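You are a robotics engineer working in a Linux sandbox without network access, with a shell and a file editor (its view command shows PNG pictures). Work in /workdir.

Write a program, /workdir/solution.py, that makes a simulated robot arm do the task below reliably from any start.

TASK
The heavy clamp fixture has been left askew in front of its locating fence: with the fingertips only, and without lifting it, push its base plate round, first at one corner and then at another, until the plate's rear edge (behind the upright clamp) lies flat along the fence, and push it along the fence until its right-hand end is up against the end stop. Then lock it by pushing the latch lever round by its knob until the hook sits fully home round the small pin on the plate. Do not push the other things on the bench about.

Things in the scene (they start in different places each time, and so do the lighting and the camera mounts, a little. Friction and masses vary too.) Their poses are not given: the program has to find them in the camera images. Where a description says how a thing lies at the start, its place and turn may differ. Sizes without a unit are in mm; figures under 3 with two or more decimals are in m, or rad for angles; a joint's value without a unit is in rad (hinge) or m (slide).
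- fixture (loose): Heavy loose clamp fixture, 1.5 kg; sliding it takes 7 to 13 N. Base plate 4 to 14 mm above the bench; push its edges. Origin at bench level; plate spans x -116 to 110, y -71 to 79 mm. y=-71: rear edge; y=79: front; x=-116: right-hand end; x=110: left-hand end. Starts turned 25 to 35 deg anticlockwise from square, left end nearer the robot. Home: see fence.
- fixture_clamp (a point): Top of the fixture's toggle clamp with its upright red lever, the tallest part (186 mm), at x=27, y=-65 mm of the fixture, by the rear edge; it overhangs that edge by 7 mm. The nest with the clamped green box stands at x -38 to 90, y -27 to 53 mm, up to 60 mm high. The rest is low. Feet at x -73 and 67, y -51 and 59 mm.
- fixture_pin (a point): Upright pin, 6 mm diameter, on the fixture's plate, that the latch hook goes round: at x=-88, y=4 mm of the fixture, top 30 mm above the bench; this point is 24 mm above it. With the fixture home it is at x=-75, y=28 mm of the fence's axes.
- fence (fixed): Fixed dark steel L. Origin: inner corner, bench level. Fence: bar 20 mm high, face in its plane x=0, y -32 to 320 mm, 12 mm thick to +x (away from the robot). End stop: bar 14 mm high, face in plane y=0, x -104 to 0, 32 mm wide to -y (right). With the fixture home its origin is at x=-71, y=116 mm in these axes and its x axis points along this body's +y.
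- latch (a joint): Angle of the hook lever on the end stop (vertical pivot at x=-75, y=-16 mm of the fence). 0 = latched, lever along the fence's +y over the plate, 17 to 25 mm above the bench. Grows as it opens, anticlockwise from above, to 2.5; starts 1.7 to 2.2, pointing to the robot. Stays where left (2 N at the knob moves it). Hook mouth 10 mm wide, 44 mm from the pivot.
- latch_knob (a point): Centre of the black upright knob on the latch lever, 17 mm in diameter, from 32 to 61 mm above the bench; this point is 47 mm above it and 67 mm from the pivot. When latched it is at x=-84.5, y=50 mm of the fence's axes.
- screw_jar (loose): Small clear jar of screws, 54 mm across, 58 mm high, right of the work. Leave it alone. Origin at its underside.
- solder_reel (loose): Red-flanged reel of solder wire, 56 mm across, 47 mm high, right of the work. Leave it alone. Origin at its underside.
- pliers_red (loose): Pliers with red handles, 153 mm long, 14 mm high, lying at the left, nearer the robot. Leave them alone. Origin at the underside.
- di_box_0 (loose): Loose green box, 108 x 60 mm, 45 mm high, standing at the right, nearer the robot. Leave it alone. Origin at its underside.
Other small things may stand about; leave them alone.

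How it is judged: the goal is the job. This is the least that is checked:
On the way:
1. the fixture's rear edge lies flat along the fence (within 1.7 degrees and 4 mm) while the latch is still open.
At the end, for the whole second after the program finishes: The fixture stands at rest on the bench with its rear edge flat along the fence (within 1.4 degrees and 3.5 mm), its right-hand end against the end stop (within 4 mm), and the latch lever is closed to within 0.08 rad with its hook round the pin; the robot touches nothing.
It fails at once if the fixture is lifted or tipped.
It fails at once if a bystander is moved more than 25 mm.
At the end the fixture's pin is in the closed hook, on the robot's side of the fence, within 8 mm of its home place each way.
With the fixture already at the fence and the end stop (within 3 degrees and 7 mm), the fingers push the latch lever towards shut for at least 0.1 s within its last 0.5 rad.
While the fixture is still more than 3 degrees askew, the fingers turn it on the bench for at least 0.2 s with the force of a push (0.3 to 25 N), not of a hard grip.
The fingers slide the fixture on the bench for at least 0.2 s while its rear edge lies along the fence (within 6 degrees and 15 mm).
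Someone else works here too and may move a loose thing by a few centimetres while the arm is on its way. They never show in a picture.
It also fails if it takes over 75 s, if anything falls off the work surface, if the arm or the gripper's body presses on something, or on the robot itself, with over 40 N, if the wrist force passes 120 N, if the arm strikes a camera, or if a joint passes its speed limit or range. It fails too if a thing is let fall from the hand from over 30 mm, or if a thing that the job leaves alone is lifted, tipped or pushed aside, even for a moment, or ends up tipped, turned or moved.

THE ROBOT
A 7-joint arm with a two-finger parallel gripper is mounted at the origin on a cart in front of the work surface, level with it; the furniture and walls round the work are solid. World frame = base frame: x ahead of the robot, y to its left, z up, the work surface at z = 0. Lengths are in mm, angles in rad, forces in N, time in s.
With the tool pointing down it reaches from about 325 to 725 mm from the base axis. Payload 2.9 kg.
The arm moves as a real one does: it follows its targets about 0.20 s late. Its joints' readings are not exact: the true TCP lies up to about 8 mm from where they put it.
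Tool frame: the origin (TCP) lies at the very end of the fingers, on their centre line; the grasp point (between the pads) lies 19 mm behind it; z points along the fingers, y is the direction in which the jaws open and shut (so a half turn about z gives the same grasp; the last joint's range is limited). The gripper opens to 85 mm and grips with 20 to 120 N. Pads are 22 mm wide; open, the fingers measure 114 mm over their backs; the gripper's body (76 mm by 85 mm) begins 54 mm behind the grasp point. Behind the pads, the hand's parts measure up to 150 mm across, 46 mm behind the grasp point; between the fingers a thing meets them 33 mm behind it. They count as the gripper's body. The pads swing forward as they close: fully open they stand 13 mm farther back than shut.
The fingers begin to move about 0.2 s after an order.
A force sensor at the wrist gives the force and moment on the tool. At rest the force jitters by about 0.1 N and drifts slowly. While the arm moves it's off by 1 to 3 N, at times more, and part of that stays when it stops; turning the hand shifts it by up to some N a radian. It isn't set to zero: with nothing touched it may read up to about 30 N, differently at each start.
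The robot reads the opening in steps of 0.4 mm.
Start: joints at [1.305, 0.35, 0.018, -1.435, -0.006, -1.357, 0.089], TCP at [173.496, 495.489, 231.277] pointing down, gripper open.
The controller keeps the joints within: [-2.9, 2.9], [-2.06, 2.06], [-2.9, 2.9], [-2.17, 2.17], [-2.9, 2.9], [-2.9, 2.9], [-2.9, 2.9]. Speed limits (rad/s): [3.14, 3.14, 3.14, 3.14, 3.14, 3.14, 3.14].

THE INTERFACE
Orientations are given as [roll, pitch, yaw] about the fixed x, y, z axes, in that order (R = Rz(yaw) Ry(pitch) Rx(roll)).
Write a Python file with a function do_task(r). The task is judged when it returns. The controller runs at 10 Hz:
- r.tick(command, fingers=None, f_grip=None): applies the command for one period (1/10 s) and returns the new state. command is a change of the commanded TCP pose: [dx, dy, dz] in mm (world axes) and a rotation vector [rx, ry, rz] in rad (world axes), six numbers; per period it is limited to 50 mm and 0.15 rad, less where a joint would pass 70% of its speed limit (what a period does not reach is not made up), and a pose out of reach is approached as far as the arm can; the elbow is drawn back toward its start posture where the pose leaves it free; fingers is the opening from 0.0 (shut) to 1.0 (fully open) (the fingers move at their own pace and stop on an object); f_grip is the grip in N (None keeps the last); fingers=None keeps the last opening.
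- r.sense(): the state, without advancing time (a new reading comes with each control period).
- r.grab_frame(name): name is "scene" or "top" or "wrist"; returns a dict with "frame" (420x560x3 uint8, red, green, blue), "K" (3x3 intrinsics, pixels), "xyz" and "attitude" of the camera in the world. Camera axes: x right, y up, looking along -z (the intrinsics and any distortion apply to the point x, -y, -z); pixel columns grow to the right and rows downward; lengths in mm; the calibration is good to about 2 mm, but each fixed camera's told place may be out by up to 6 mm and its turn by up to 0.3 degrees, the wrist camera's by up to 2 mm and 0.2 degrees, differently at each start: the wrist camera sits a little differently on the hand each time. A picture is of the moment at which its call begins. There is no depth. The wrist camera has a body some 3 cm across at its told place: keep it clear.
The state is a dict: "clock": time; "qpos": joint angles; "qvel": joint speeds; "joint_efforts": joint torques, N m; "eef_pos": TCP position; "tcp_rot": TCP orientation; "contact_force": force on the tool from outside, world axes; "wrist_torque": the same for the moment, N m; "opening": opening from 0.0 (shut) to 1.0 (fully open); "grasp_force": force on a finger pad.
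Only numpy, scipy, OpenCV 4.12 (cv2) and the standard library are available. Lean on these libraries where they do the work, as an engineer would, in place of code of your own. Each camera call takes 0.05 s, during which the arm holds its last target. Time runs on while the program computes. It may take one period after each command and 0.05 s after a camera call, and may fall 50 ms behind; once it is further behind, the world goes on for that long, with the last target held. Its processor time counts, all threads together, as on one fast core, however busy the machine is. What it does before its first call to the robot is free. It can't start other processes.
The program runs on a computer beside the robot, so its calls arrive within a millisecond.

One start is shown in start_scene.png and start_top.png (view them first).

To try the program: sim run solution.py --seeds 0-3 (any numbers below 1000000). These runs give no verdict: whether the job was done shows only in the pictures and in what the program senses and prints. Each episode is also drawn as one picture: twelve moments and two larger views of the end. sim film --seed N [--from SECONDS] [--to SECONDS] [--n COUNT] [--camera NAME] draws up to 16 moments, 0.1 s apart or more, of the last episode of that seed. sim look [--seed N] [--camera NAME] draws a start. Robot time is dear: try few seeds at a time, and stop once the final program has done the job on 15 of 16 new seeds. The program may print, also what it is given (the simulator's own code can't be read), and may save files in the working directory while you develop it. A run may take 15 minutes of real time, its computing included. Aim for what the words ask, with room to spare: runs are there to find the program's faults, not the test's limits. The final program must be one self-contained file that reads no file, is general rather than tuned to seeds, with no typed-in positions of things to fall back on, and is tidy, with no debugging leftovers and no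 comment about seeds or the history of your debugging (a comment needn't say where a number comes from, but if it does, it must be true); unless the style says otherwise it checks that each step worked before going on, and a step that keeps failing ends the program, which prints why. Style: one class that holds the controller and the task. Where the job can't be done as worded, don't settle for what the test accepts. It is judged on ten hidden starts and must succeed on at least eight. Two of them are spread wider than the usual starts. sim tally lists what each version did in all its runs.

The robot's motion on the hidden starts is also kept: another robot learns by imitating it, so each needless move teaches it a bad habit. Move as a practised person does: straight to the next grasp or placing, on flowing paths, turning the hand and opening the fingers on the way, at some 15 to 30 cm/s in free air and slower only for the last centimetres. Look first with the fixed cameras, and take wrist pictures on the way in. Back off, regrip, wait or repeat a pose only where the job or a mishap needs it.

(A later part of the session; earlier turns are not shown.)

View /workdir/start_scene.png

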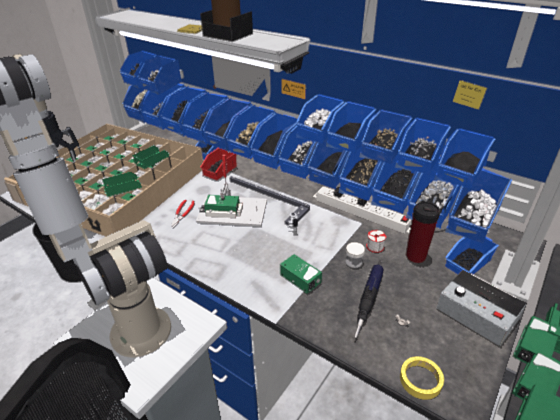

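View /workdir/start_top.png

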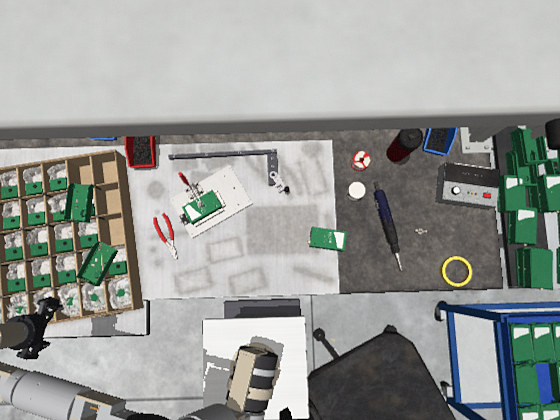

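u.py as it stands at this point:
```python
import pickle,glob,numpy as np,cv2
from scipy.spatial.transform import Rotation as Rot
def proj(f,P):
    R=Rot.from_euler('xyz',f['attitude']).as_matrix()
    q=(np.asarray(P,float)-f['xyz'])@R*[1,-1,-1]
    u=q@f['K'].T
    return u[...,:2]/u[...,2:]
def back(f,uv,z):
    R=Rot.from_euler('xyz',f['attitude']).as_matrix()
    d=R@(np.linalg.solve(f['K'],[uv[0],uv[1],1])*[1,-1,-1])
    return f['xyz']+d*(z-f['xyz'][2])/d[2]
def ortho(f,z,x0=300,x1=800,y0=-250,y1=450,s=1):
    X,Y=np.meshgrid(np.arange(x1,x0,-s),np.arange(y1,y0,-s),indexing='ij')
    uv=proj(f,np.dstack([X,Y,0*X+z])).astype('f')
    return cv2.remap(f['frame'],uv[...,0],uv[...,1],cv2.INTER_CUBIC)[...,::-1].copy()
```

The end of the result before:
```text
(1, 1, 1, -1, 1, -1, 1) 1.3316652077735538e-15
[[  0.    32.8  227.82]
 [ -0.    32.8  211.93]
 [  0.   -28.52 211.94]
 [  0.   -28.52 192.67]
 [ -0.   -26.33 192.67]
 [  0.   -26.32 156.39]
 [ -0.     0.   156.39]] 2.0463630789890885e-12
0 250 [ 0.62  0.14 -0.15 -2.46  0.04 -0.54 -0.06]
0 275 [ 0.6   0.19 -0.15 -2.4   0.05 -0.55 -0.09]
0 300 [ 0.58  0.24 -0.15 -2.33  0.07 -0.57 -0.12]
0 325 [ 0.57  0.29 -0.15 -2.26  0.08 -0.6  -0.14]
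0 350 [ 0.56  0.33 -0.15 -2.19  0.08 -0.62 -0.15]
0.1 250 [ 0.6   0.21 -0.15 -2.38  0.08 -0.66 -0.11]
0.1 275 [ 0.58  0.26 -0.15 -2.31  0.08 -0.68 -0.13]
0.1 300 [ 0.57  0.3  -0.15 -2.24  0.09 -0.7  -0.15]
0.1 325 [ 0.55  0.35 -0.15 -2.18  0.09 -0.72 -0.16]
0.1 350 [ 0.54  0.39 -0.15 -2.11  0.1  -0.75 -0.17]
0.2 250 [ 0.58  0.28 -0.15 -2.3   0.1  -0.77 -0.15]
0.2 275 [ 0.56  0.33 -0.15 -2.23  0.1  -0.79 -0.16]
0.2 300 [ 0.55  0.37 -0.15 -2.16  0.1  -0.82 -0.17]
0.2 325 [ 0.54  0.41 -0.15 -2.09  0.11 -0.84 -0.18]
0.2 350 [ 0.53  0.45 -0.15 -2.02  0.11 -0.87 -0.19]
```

```bash
cd /workdir; cat > solution.py <<'E'
"""Push the clamp fixture square against its fence and end stop, then shut the latch.

Poses are [x, y, z, yaw] in mm and rad. The fingers stay shut and push with the side of
the pads, along the tool's x axis, which is also the side the wrist camera is on.
"""
import cv2
import numpy as np
from scipy.interpolate import BSpline
from scipy.optimize import least_squares
from scipy.spatial.transform import Rotation


class FixtureJob:
    """Camera measurements, arm controller and task."""

    # Fixture, in its own axes. Blocks are (x0, x1, y0, y1, z0, z1).
    PLATE = (-116, 110, -71, 79, 4, 14)
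    BOX = (-26, 82, -16.3, 43.3, 25, 59)
    LABEL = ((74.2, -10.8), (57.8, -10.8), (51, 13), (40.5, 37.6), (74.2, 37.6))
    # Fence and latch, in the fence's axes.
    BAR = (0, 12, -32, 320, 0, 20)
    END_STOP = (-104, 0, -32, 0, 0, 14)
    HOME = np.array([-71, 116, 0, np.pi / 2])
    PIVOT = np.array([-75.0, -16.0])
    KNOB_ARM, KNOB_RADIUS, KNOB_Z = 66.7, 8.5, 47
    KNOB_LEAD = np.arctan2(9.5, 66)     # the knob stands this far anticlockwise of the lever
    # Hand.
    PAD = 11                            # from the TCP to the pushing side of the pads
    PUSH_Z, LATCH_Z = 6.5, 49           # fingertip heights above the bench
    HAND_IN_PICTURE = np.array([(0, 350), (110, 295), (165, 290), (205, 242), (260, 242),
                                (278, 294), (320, 296), (500, 405), (500, 420), (0, 420)])
    # Motion, in mm/s, mm/s^2 and rad/s.
    AIR_SPEED, PUSH_SPEED, TOUCH_SPEED, SEAT_SPEED = 270, 75, 35, 14
    ACCELERATION, TURN_SPEED = 550, 1.25
    PERIOD = 0.1
    TRIES = 4

    def __init__(self, robot):
        cv2.setNumThreads(1)
        self.past_hand = cv2.fillPoly(np.ones((420, 560), np.uint8), [self.HAND_IN_PICTURE], 0)
        self.robot = robot
        self.state = robot.sense()
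        self.target = np.r_[self.state["eef_pos"], self.state["tcp_rot"][2]]
        self.sent_pos = self.target[:3].copy()
        self.sent_rot = Rotation.from_euler("xyz", self.state["tcp_rot"])
        self.heights = [self.target[2]] * 4
        self.height_trim = 0.0
        self.force_zero = np.array(self.state["contact_force"])
        self.fence_from_top = None          # where the top camera puts the fence
        self.fence = self.fixture = None    # where the arm finds them
        self.latch = None
        self.close_up = False               # whether the wrist camera has seen the fixture yet

    # ---------------------------------------------------------------- geometry

    @staticmethod
    def place(pose, local):
        """Points (x, y, z) or poses given in the axes of pose, in world axes."""
        out = np.array(local, float)
        c, s = np.cos(pose[3]), np.sin(pose[3])
        out[..., :2] = out[..., :2] @ [[c, s], [-s, c]]
        return out + pose[:out.shape[-1]]

    def relative(self, pose, world):
        """The inverse of place."""
        return self.place([0, 0, 0, -pose[3]], world - pose[:np.shape(world)[-1]])

    @staticmethod
    def heading(angle):
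        return np.stack([np.cos(angle), np.sin(angle)], -1)

    @staticmethod
    def outline(block):
        x0, x1, y0, y1 = block[:4]
        return np.array([(x0, y0), (x1, y0), (x1, y1), (x0, y1)], float)

    def knob_at(self, angle):
        return self.PIVOT + self.KNOB_ARM * self.heading(angle + self.KNOB_LEAD + np.pi / 2)

    def gaps(self):
        """From the rear edge's left and right ends to the fence, and from plate to end stop."""
        x0, x1, y0 = self.PLATE[:3]
        left, right, end = self.place(self.relative(self.fence, self.fixture),
                                      [(x1, y0), (x0, y0), (x0, y0 - self.END_STOP[0])])
        left_gap = -np.interp(self.BAR[3], [right[1], left[1]], [right[0], left[0]])
        return left_gap, -right[0], min(right[1], end[1])

    # ------------------------------------------------------------------ vision

    def picture(self, name):
        shot = dict(self.robot.grab_frame(name))
        shot["R"] = Rotation.from_euler("xyz", shot["attitude"]).as_matrix() * [1, -1, -1]
        shot["clear"] = self.past_hand if name == "wrist" else np.ones_like(self.past_hand)
        white = np.percentile(shot["frame"][::4, ::4, 1], 85)
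        shot["rgb"] = shot["frame"].astype(np.float32) / np.float32(white)
        return shot

    def pixels(self, shot, pose, local):
        ray = (self.place(pose, local) - shot["xyz"]) @ shot["R"] @ np.transpose(shot["K"])
        return ray[..., :2] / ray[..., 2:]

    @staticmethod
    def sample(shot, pixels):
        """Colours at a 2-D array of pixel positions, and whether each is in view."""
        pixels = pixels.astype(np.float32)
        return (cv2.remap(shot["rgb"], pixels, None, cv2.INTER_LINEAR, None, cv2.BORDER_REPLICATE),
                cv2.remap(shot["clear"], pixels, None, cv2.INTER_NEAREST) > 0)

    @staticmethod
    def green(rgb):
        return rgb[..., 1] - (rgb[..., 0] + rgb[..., 2]) / 2

    @staticmethod
    def dark(rgb):
        """How much darker than a shadow on the bench."""
        return np.maximum(0.55 - rgb[..., 1], 0)

    def search(self, shot, guess, z, inside, shapes, holes, reach, turn):
        """The pose near guess at which flat shapes at height z best cover the pixels
        that pass the test inside."""
        cell, rim = 2.5, 10
        low, high = np.vstack(shapes).min(0) - rim, np.vstack(shapes).max(0) + rim
        size = np.ceil((high - low) / cell).astype(int)
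        mask = np.zeros(size[::-1], np.float32)
        for polygons, value in ((shapes, 1), (holes, 0)):
            for polygon in polygons:
                cv2.fillPoly(mask, [np.round((polygon - low) / cell).astype(np.int32)], value)
        template = 2 * mask - cv2.dilate(mask, np.ones((7, 7)))
        margin = int(reach / cell)
        grid = np.dstack(np.meshgrid(*(low[i] + cell * np.arange(-margin, size[i] + margin)
                                       for i in (0, 1)), [z]))
        best_score, best = -np.inf, guess
        for angle in np.linspace(-turn, turn, 2 * round(turn / 0.04) + 1):
            pose = guess + [0, 0, 0, angle]
            rgb, seen = self.sample(shot, self.pixels(shot, pose, grid))
            plan = (np.where(inside(rgb), 1, -1) * seen).astype(np.float32)
            _, score, _, at = cv2.minMaxLoc(cv2.matchTemplate(plan, template, cv2.TM_CCORR))
            if score > best_score:
                best_score, best = score, self.place(pose, [*(np.subtract(at, margin) * cell), 0, 0])
        return best

    def sides(self, shot, pose, block):
        """For each side of a block: its ends (anticlockwise) and whether it faces the camera."""
        eye = self.relative(pose, shot["xyz"])[:2]
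        corners = self.outline(block)
        return [(a, b, np.linalg.det([b - a, eye - a]) < 0)
                for a, b in zip(corners, np.roll(corners, -1, 0))]

    def fit(self, shot, guess, edges, free_height):
        """Refine a pose on straight edges (start, end, height, shade). The function shade is
        higher to the left of its edge; with None any change of colour counts.
        Returns the pose and the length of edge that agrees with it."""
        spacing = 5.0
        points, ahead, shades = [], [], []
        for a, b, z, shade in edges:
            a, b = np.r_[a, z], np.r_[b, z]
            length = np.linalg.norm(b - a)
            along = np.linspace(a, b, int(length / spacing) + 2)[1:-1]
            points.extend(along)
            ahead.extend(along + (b - a) / length)
            shades.extend([shade] * len(along))
        points, ahead = np.array(points), np.array(ahead)
        prior = np.array([0.05, 0.05, 0.3 if free_height else 100, 5])
        pose = guess
        for reach in (6, 3.5, 2.5):
            at = self.pixels(shot, pose, points)
            tangent = self.pixels(shot, pose, ahead) - at
            scale = np.linalg.norm(tangent, axis=1, keepdims=True)
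            normal = tangent[:, ::-1] * [1, -1] / scale
            count = int(2 * max(reach * np.median(scale), 1.5)) + 2
            offsets = np.arange(-count, count + 1) / 2
            lines = at[:, None] + offsets[:, None] * normal[:, None]
            rgb, seen = zip(*(self.sample(shot, lines + k * tangent[:, None]) for k in (-2, 0, 2)))
            rgb = np.mean(rgb, 0)
            rise = np.linalg.norm(rgb[:, 2:] - rgb[:, :-2], axis=2)
            for shade in (self.green, self.dark):
                rows = np.array([s == shade for s in shades])
                rise[rows] = shade(rgb[rows, 2:]) - shade(rgb[rows, :-2])
            peak = rise.argmax(1)
            found = np.all(seen, (0, 2)) & (rise.max(1) > 0.025)
            found &= (peak > 0) & (peak < rise.shape[1] - 1)
            if found.sum() < 12:
                return guess, 0.0
            weight = np.maximum(rise, 1e-6) ** 2 * (abs(np.arange(rise.shape[1]) - peak[:, None]) <= 2)
            edge = at + normal * (weight @ offsets[1:-1] / weight.sum(1))[:, None]
            steps = np.diag([1, 1, 1, 0.002])
            miss, *nudged = (((self.pixels(shot, p, points) - edge) * normal).sum(1)[found]
                             for p in (pose, *(pose + steps)))
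            slope = (np.array(nudged) - miss).T / np.diag(steps)
            system = np.vstack([slope, np.diag(prior)])
            start = np.r_[miss, prior * (pose - guess)]
            change = least_squares(lambda d: start + system @ d, np.zeros(4), lambda d: system.copy(),
                                   loss="cauchy", f_scale=0.15 * np.ptp(offsets) / 2,
                                   x_scale=np.diag(steps), max_nfev=12).x
            pose = pose + change
        return pose, spacing * np.sum(abs(miss + slope @ change) < 1.0)

    def measure_fixture(self, shot, guess, reach=0, turn=0.0, free_height=False):
        """The fixture's pose from its green box, the box's label and the plate, or None."""
        top = self.BOX[5]
        if reach:
            guess = self.search(shot, guess, top, lambda rgb: self.green(rgb) > 0.02 + 0.25 * rgb[..., 1],
                                [self.outline(self.BOX)], [np.array(self.LABEL)], reach, turn)
        edges = [(a, b, top, self.green) for a, b, facing in self.sides(shot, guess, self.BOX) if not facing]
        edges += [(self.LABEL[i - 1], self.LABEL[i], top, self.green) for i in range(len(self.LABEL))]
        pose, support = self.fit(shot, guess, edges, free_height)
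        if support < 110:
            return None
        edges += [(a, b, self.PLATE[5], None) for a, b, _ in self.sides(shot, pose, self.PLATE)]
        return self.fit(shot, pose, edges, free_height)[0]

    def measure_fence(self, shot, guess, reach, turn=0.0, covered=False):
        """The fence's pose from its dark outline, or None. With covered, the plate hides
        the inner faces."""
        guess = self.search(shot, guess, 12, lambda rgb: self.dark(rgb) > 0,
                            [self.outline(self.BAR), self.outline(self.END_STOP)], [], reach, turn)
        edges = []
        for block, inner, outer in ((self.BAR, [3], [0, 1, 2]), (self.END_STOP, [2], [0, 3])):
            sides = self.sides(shot, guess, block)
            for a, b, facing in (sides[i] for i in (outer if covered else outer + inner)):
                edges.append((a, b, block[4] if facing else block[5], self.dark))
        pose, support = self.fit(shot, guess, edges, False)
        return pose if support > (150 if covered else 400) else None

    def measure_latch(self, shot, fence):
        """The lever's angle from its black knob, or None."""
        angles = np.arange(-0.15, 2.6, 0.01)
        spokes = self.heading(np.linspace(0, 2 * np.pi, 16, endpoint=False))
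        spots = self.knob_at(angles)[:, None] + np.vstack([r * spokes for r in (3, 6, 8, 12, 15)])
        rgb, seen = self.sample(shot, self.pixels(shot, fence, np.insert(spots, 2, self.KNOB_Z, 2)))
        black = np.clip((0.4 - rgb.max(2)) / 0.25, 0, 1)
        score = (black[:, :48].mean(1) - black[:, 48:].mean(1)) * seen[:, :48].all(1)
        if score.max() < 0.3:
            return None
        weight = np.maximum(score - 0.6 * score.max(), 0) * (abs(angles - angles[score.argmax()]) < 0.2)
        return np.average(angles, weights=weight)


def do_task(r):
    FixtureJob(r).run()
E
cat > t.py <<'E'
from u import *
import time,solution
np.set_printoptions(precision=3,suppress=True,linewidth=150)
class F:
    def __init__(s,st,fr):s.st,s.fr=st,fr
    def sense(s):return s.st
    def grab_frame(s,n):return s.fr[n]
def draw(j,sh,fx,fe,la=None,k=2):
    im=cv2.resize(sh['frame'][...,::-1],None,fx=k,fy=k,interpolation=cv2.INTER_CUBIC)
    def pl(p,o,z,c):
        if p is not None: cv2.polylines(im,[(((j.pixels(sh,p,np.insert(np.array(o,float),2,z,1))+.5)*k-.5)*16).astype(np.int32)],True,c,1,cv2.LINE_AA,4)
    for b in (j.PLATE,j.BOX): pl(fx,j.outline(b),b[5],(0,0,255))
    pl(fx,j.LABEL,59,(0,0,255))
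    for b in (j.BAR,j.END_STOP): pl(fe,j.outline(b),b[5],(0,200,255))
    if la is not None: pl(fe,j.knob_at(la)+8.5*j.heading(np.linspace(0,6.3,12)),47,(255,0,255))
    return im
if __name__=='__main__':
  o=[]
  for p in sorted(glob.glob('d/p0*')):
    j=solution.FixtureJob(F(*pickle.load(open(p,'rb'))));t=time.process_time()
    sh=j.picture('top');fe=j.measure_fence(sh,np.array([525.,-144,0,0]),220,.24);t1=time.process_time()
    fx=j.measure_fixture(sh,j.place(fe,[-150,200,0,2.09]),100,.36);t2=time.process_time();la=j.measure_latch(sh,fe)
    j.fence,j.fixture=fe,fx
    print(fe,j.relative(fe,fx),np.array(j.gaps()),round(la,2),round(t1-t,2),round(t2-t1,2))
    o.append(draw(j,sh,fx,fe,la,4)[520:1080,600:1280])
  cv2.imwrite('a.png',np.vstack([np.hstack(o[i:i+3]) for i in (2,8)]))
  log,pics=pickle.load(open('d/p1.pkl','rb'));o=[]
  for i,(s,fr) in enumerate(pics):
    j=solution.FixtureJob(F(s,fr));sh=j.picture('wrist');t=time.process_time()
    fx=j.measure_fixture(sh,np.array([540,80,0,2.05]),55,.2,True);t=time.process_time()-t
    fe=j.measure_fence(sh,np.array([675,-110,-2,-.05]),15,0,True);fe2=j.measure_fence(sh,np.array([675,-110,-2,-.05]),15,0)
    la=None if fe is None else j.measure_latch(sh,fe)
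    print(i,fx,j.measure_fixture(j.picture('top'),np.array([540,80,0,2.05]),55,.2),fe,fe2,la,round(t,3))
    if i in(2,5,7,10):o.append(draw(j,sh,fx,fe,la,1.5))
  cv2.imwrite('b.png',np.vstack([np.hstack(o[i:i+2]) for i in (0,2)]))
E
OMP_NUM_THREADS=1 python3 t.py
```

View /workdir/a.png

View /workdir/b.png

```text
[ 594.904 -158.42    -0.       0.032] [-140.302  194.158   -0.       2.13 ] [135.285  18.586  78.316] 1.73 0.08 0.02
[ 609.273 -153.319   -0.       0.034] [-141.163  171.939   -0.       2.04 ] [127.583  25.38   53.555] 1.72 0.07 0.02
[606.049 -40.353  -0.      0.046] [-141.935  178.551   -0.       2.099] [136.009  22.17   61.72 ] 1.92 0.06 0.02
[ 669.32  -155.419   -0.      -0.025] [-147.576  172.697   -0.       2.053] [135.728  30.855  54.63 ] 1.65 0.06 0.02
[ 654.42  -165.673   -0.      -0.043] [-144.817  198.044   -0.       2.076] [131.11   26.557  80.559] 2.15 0.06 0.02
Traceback (most recent call last):
  File "/workdir/t.py", line 22, in <module>
    fx=j.measure_fixture(sh,j.place(fe,[-150,200,0,2.09]),100,.36);t2=time.process_time();la=j.measure_latch(sh,fe)
                            ~~~~~~~^^^^^^^^^^^^^^^^^^^^^^
  File "/workdir/solution.py", line 60, in place
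    c, s = np.cos(pose[3]), np.sin(pose[3])
                  ~~~~^^^
TypeError: 'NoneType' object is not subscriptable
```

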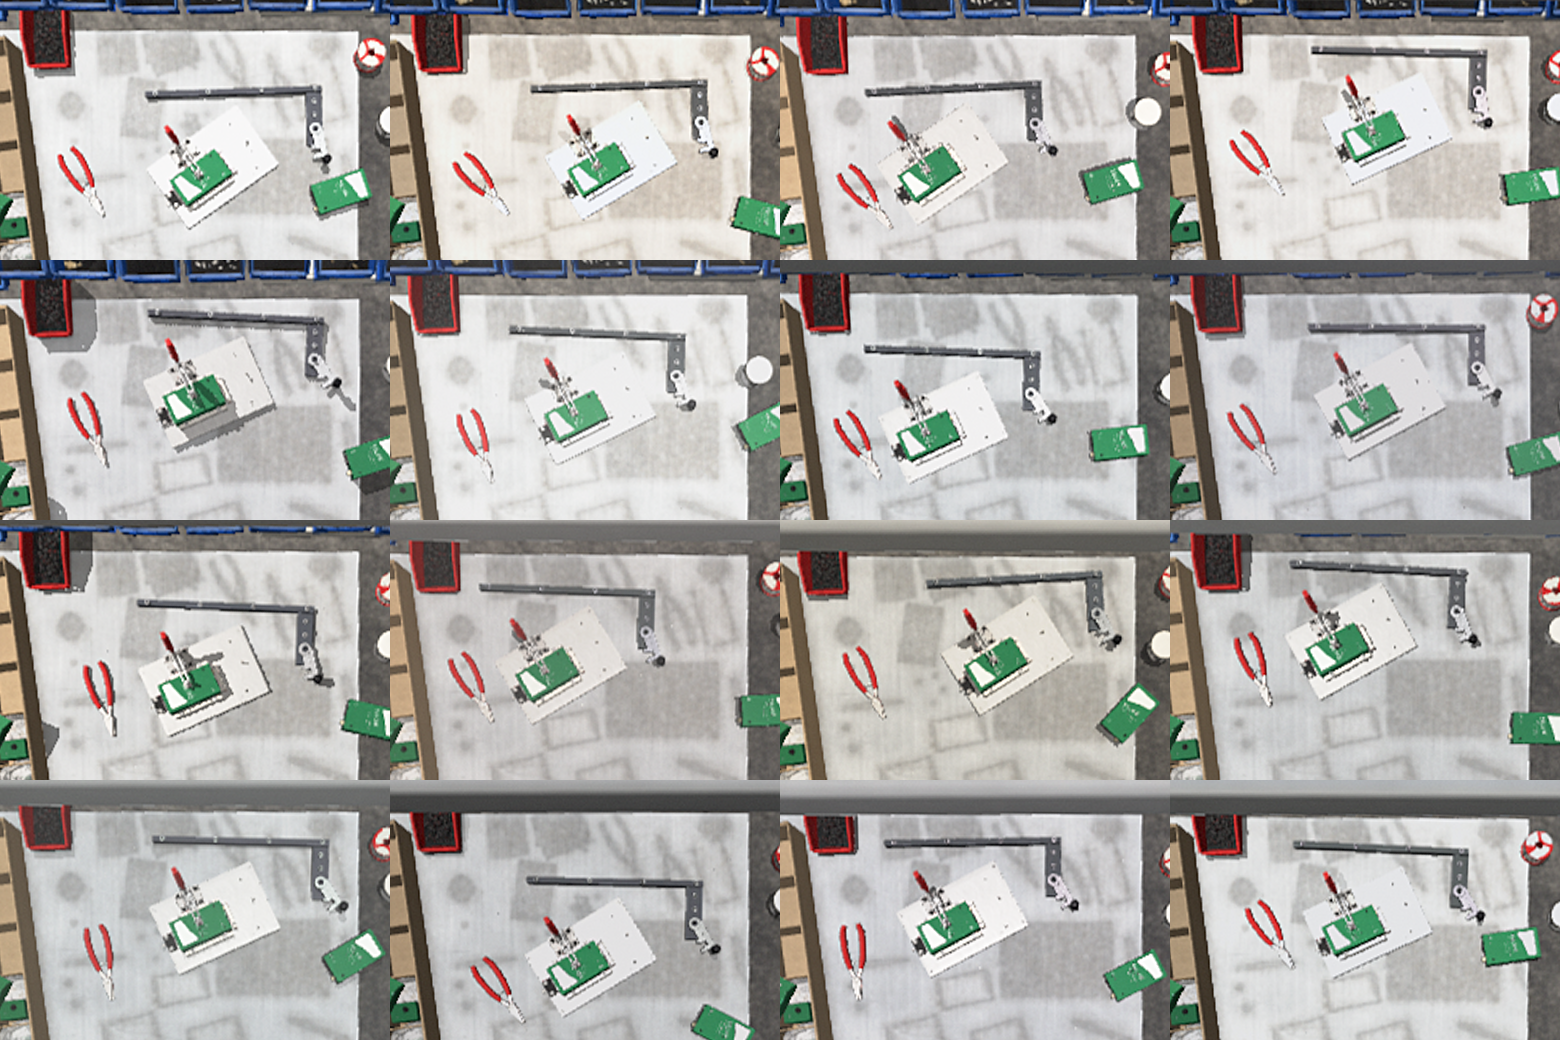

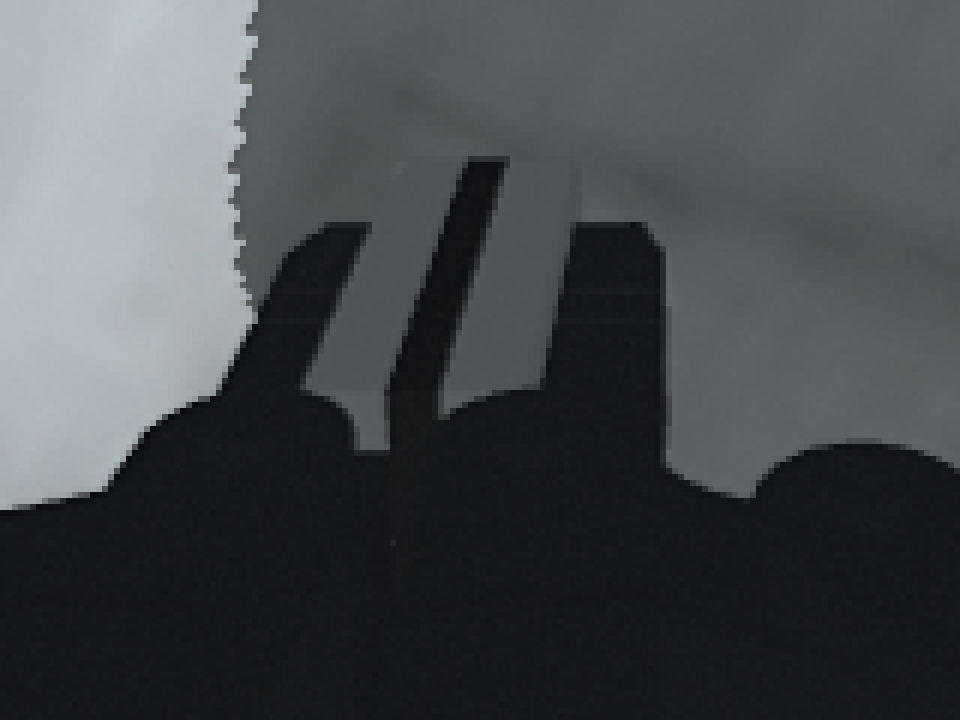

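```bash
cd /workdir; cat > t2.py <<'E'
from t import *
for p in sorted(glob.glob('d/p0*')):
    j=solution.FixtureJob(F(*pickle.load(open(p,'rb'))));sh=j.picture('top')
    g=[j.search(sh,np.array([525.,-144,0,0]),12,lambda c:c[...,1]<th,[j.outline(j.BAR),j.outline(j.END_STOP)],[],220,.24) for th in(.55,.68)]
    pr=j.sample(sh,j.pixels(sh,g[1],[[(x,y,20) for x in range(-18,24,3)] for y in range(100,180,5)]))[0][...,1].mean(0)
    print(g[0].round(),g[1].round(),pr.round(2))
E
python3 t2.py
```

```text
[ 593. -159.    0.    0.] [ 596. -159.    0.    0.] [1.06 1.06 1.06 0.94 0.61 0.32 0.25 0.42 0.51 0.49 0.71 0.95 1.04 1.02]
[ 608. -151.    0.    0.] [ 608. -151.    0.    0.] [1.08 1.07 1.07 1.09 0.99 0.55 0.29 0.44 0.5  0.5  0.71 0.97 1.06 1.04]
[603. -38.   0.   0.] [603. -38.   0.   0.] [1.   1.   1.01 1.02 0.9  0.5  0.28 0.41 0.42 0.43 0.71 0.97 1.02 0.99]
[ 665. -152.    0.   -0.] [ 670. -149.    0.    0.] [1.05 1.06 1.08 1.07 0.93 0.55 0.3  0.44 0.47 0.53 0.73 1.   1.12 1.11]
[ 654. -164.    0.   -0.] [ 705. -272.    0.    0.] [1.02 1.03 1.04 1.05 0.95 0.7  0.44 0.49 0.51 0.51 0.52 0.53 0.53 0.52]
[ 607. -345.    0.   -0.] [ 622. -108.    0.   -0.] [1.1  1.1  1.1  1.12 0.99 0.53 0.39 0.55 0.58 0.59 0.79 1.01 1.05 1.02]
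[584. -36.   0.  -0.] [584. -36.   0.  -0.] [1.07 1.07 1.08 1.1  1.04 0.71 0.31 0.41 0.51 0.49 0.67 0.94 1.07 1.07]
[ 635. -274.    0.    0.] [ 635. -146.    0.    0.] [1.05 1.05 1.06 1.03 0.9  0.67 0.45 0.39 0.52 0.56 0.57 0.77 0.99 1.06]
[ 595. -147.    0.   -0.] [ 595. -147.    0.   -0.] [1.   0.99 0.99 1.02 0.92 0.52 0.27 0.38 0.48 0.44 0.57 0.82 0.94 0.94]
[627. -45.   0.  -0.] [629. -46.   0.  -0.] [0.99 0.98 0.98 0.93 0.73 0.38 0.4  0.51 0.5  0.56 0.7  0.81 0.82 0.81]
[ 661. -161.    0.    0.] [ 661. -161.    0.    0.] [0.93 0.94 0.96 0.95 0.75 0.37 0.24 0.4  0.51 0.5  0.62 0.87 1.02 1.01]
[ 671. -110.    0.   -0.] [ 671. -110.    0.   -0.] [0.9  0.91 0.93 0.94 0.76 0.34 0.28 0.44 0.47 0.49 0.71 0.91 0.97 0.96]
[ 644. -176.    0.   -0.] [ 644. -174.    0.   -0.] [0.96 0.97 0.97 0.95 0.85 0.66 0.45 0.43 0.52 0.54 0.6  0.86 1.03 1.03]
[ 563. -143.    0.   -0.] [ 563. -143.    0.   -0.] [1.12 1.12 1.12 1.13 1.11 0.89 0.5  0.38 0.52 0.47 0.57 0.88 1.08 1.09]
[650. -79.   0.   0.] [650. -79.   0.   0.] [0.98 0.95 0.94 0.93 0.8  0.45 0.26 0.44 0.46 0.48 0.63 0.82 0.91 0.89]
[ 631. -116.    0.   -0.] [ 631. -113.    0.   -0.] [1.11 1.1  1.1  1.11 0.94 0.42 0.33 0.5  0.53 0.53 0.69 0.94 1.08 1.06]
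```

```bash
cd /workdir; python3 - <<'E'
s=open('solution.py').read()
s=s.replace('''        """How much darker than a shadow on the bench."""
        return np.maximum(0.55 - rgb[..., 1], 0)''','''        """How much darker than the mat and its stains."""
        return np.log(0.75 / np.clip(rgb[..., 1], 0.2, 0.75))''')
s=s.replace('''        template = 2 * mask - cv2.dilate(mask, np.ones((7, 7)))
''','''        border = cv2.dilate(mask, np.ones((9, 9))) - mask
        template = mask - border * (mask.sum() / border.sum())
''')
open('solution.py','w').write(s)
E
OMP_NUM_THREADS=1 python3 t.py
```

View /workdir/a.png

View /workdir/b.png

```text
[ 594.08  -160.29    -0.       0.031] [-139.582  195.883   -0.       2.132] [133.693  17.76   80.099] 1.71 0.08 0.02
[ 608.546 -151.62    -0.       0.034] [-140.446  170.257   -0.       2.04 ] [126.835  24.68   51.868] 1.74 0.07 0.02
[605.125 -39.312  -0.      0.046] [-141.038  177.483   -0.       2.098] [135.085  21.286  60.645] 1.94 0.07 0.03
[ 668.707 -150.481   -0.      -0.026] [-146.983  167.628   -0.       2.055] [135.357  30.143  49.602] 1.73 0.06 0.02
[ 653.677 -165.269   -0.      -0.046] [-144.607  197.274   -0.       2.081] [131.979  25.969  79.944] 2.16 0.06 0.02
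Traceback (most recent call last):
  File "/workdir/t.py", line 24, in <module>
    print(fe,j.relative(fe,fx),np.array(j.gaps()),round(la,2),round(t1-t,2),round(t2-t1,2))
                                                  ~~~~~^^^^^^
TypeError: type NoneType doesn't define __round__ method
```

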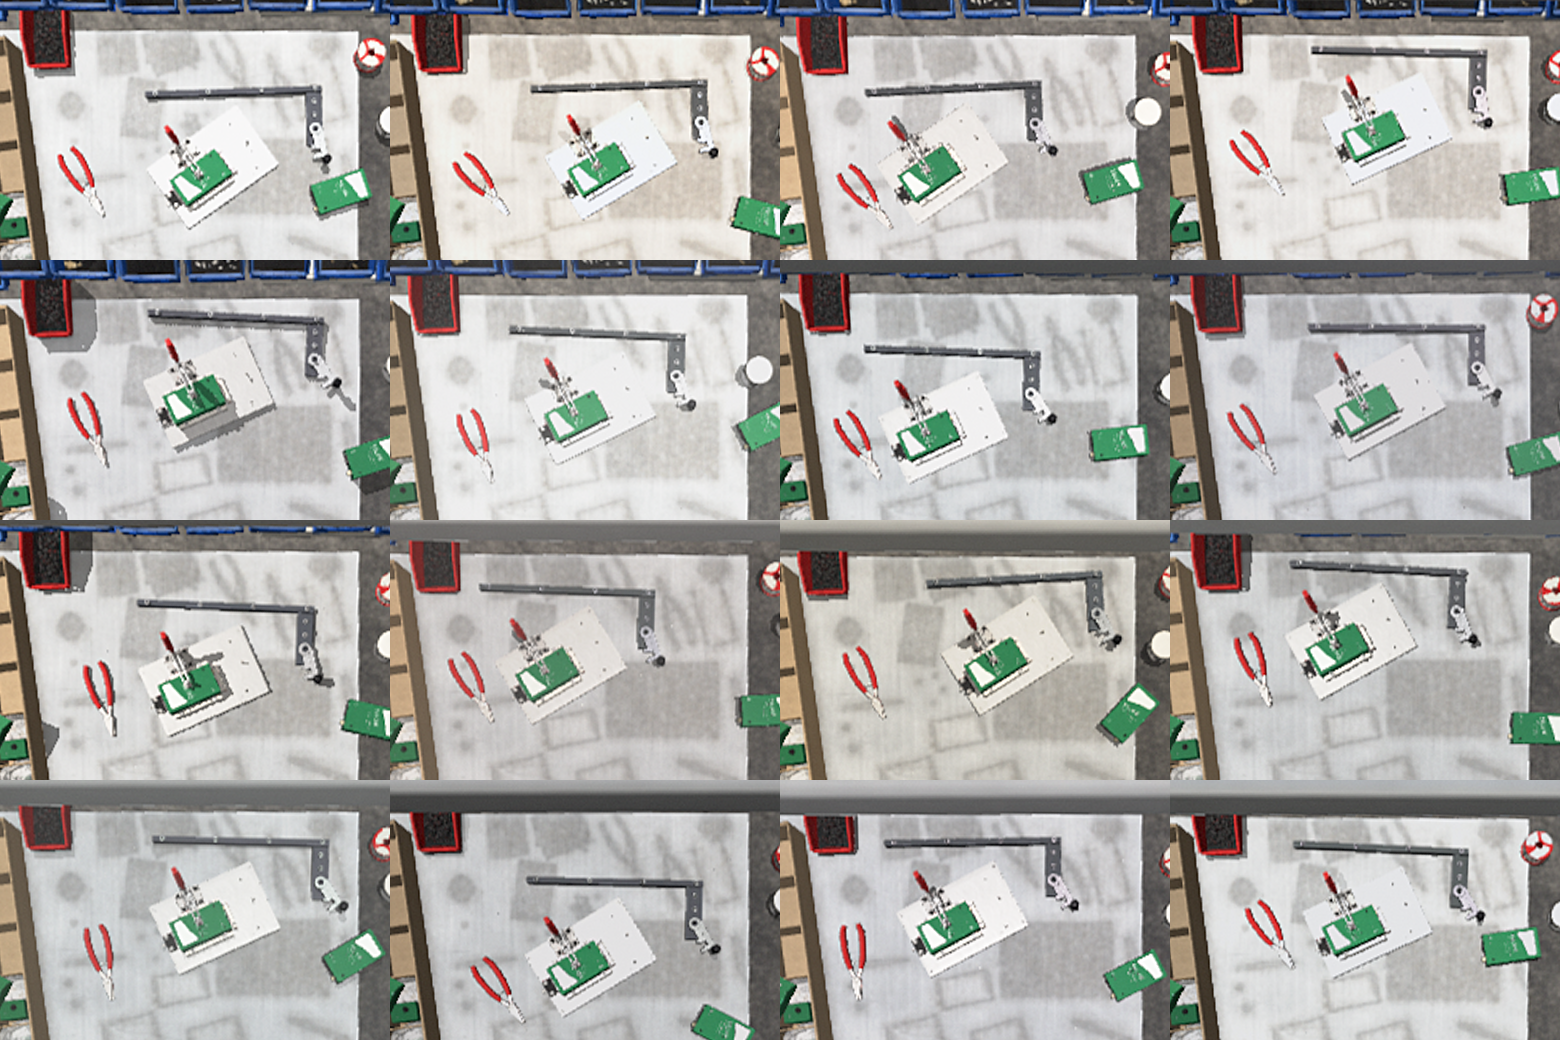

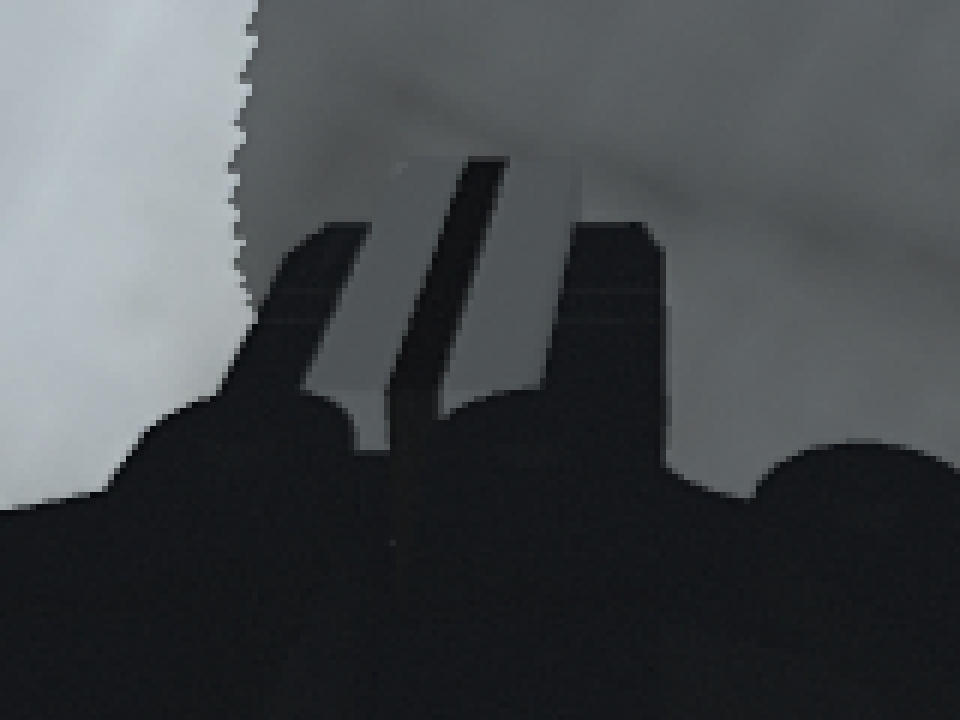

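```bash
cd /workdir; sed -i 's/round(la,2)/la/' t.py; rm a.png b.png; OMP_NUM_THREADS=1 python3 t.py
```

```text
[ 594.08  -160.29    -0.       0.031] [-139.582  195.883   -0.       2.132] [133.693  17.76   80.099] 1.7127556722501052 0.11 0.03
[ 608.546 -151.62    -0.       0.034] [-140.446  170.257   -0.       2.04 ] [126.835  24.68   51.868] 1.741905793388357 0.09 0.03
[605.125 -39.312  -0.      0.046] [-141.038  177.483   -0.       2.098] [135.085  21.286  60.645] 1.9401118429236595 0.08 0.03
[ 668.707 -150.481   -0.      -0.026] [-146.983  167.628   -0.       2.055] [135.357  30.143  49.602] 1.72883887522537 0.09 0.03
[ 653.677 -165.269   -0.      -0.046] [-144.607  197.274   -0.       2.081] [131.979  25.969  79.944] 2.164437527523693 0.08 0.03
[ 622.095 -107.48    -0.      -0.045] [-141.171  157.564   -0.       2.138] [140.335  18.991  41.984] None 0.07 0.03
[586.453 -37.669  -0.     -0.035] [-144.204  161.319   -0.       2.072] [134.83   26.179  43.739] 2.130427089725219 0.08 0.03
[ 637.107 -148.03    -0.      -0.006] [-138.327  183.563   -0.       2.075] [129.272  20.138  66.049] None 0.07 0.03
[ 596.613 -145.861   -0.      -0.035] [-141.076  188.976   -0.       2.053] [129.235  24.351  70.91 ] 1.8259051245829165 0.07 0.03
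[628.248 -47.199  -0.     -0.041] [-142.63   155.325   -0.       2.191] [148.722  17.459  41.73 ] 1.9419575265782223 0.07 0.03
[ 663.801 -161.159   -0.       0.053] [-143.297  170.035   -0.       2.026] [127.929  28.504  51.346] 1.9757807379839176 0.07 0.03
[ 670.642 -109.879   -0.      -0.05 ] [-140.106  197.106   -0.       2.179] [139.134  15.566  83.045] 1.9598254828683175 0.07 0.03
[ 648.148 -174.289   -0.      -0.029] [-146.887  196.497   -0.       2.056] [131.695  30.008  78.485] 2.165000194607468 0.08 0.03
[ 567.438 -141.735   -0.      -0.024] [-144.994  192.512   -0.       2.169] [145.901  21.021  78.054] 2.0884262219771497 0.07 0.03
[653.691 -79.482  -0.      0.019] [-145.877  173.205   -0.       2.02 ] [129.706  31.537  54.386] 2.024272126004406 0.08 0.03
[ 631.864 -114.4     -0.      -0.043] [-140.767  167.894   -0.       2.076] [131.884  22.49   50.416] 2.119039809717117 0.09 0.03
0 None [540.613  94.044  -0.      2.078] None None None 0.008
1 [535.917  83.732 -10.255   2.073] [540.66   94.221  -0.      2.08 ] None None None 0.022
2 [534.803  85.377  -8.882   2.073] [539.638  95.763  -0.      2.084] None None None 0.021
3 [535.235  85.836  -6.849   2.075] [540.248  94.474  -0.      2.082] None None None 0.024
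4 [534.33   86.495  -7.88    2.076] [540.413  94.431  -0.      2.081] None None None 0.024
5 [534.404  86.819  -6.139   2.077] [540.425  94.427  -0.      2.082] None None None 0.028
6 None [541.284  95.012  -0.      2.099] None None None 0.008
7 [537.281  87.212 -10.935   2.074] None [ 660.965 -113.801   -2.      -0.054] [ 660.913 -115.946   -2.      -0.059] None 0.022
8 None [540.689  94.207  -0.      2.081] [ 661.647 -114.192   -2.      -0.05 ] None 1.993000522825842 0.007
9 None [540.741  94.253  -0.      2.081] None None None 0.007
10 None [540.427  92.936  -0.      2.064] [ 660.732 -115.05    -2.      -0.054] [ 660.878 -115.12    -2.      -0.057] 1.9723133726518454 0.007
```

View /workdir/a.png

View /workdir/b.png

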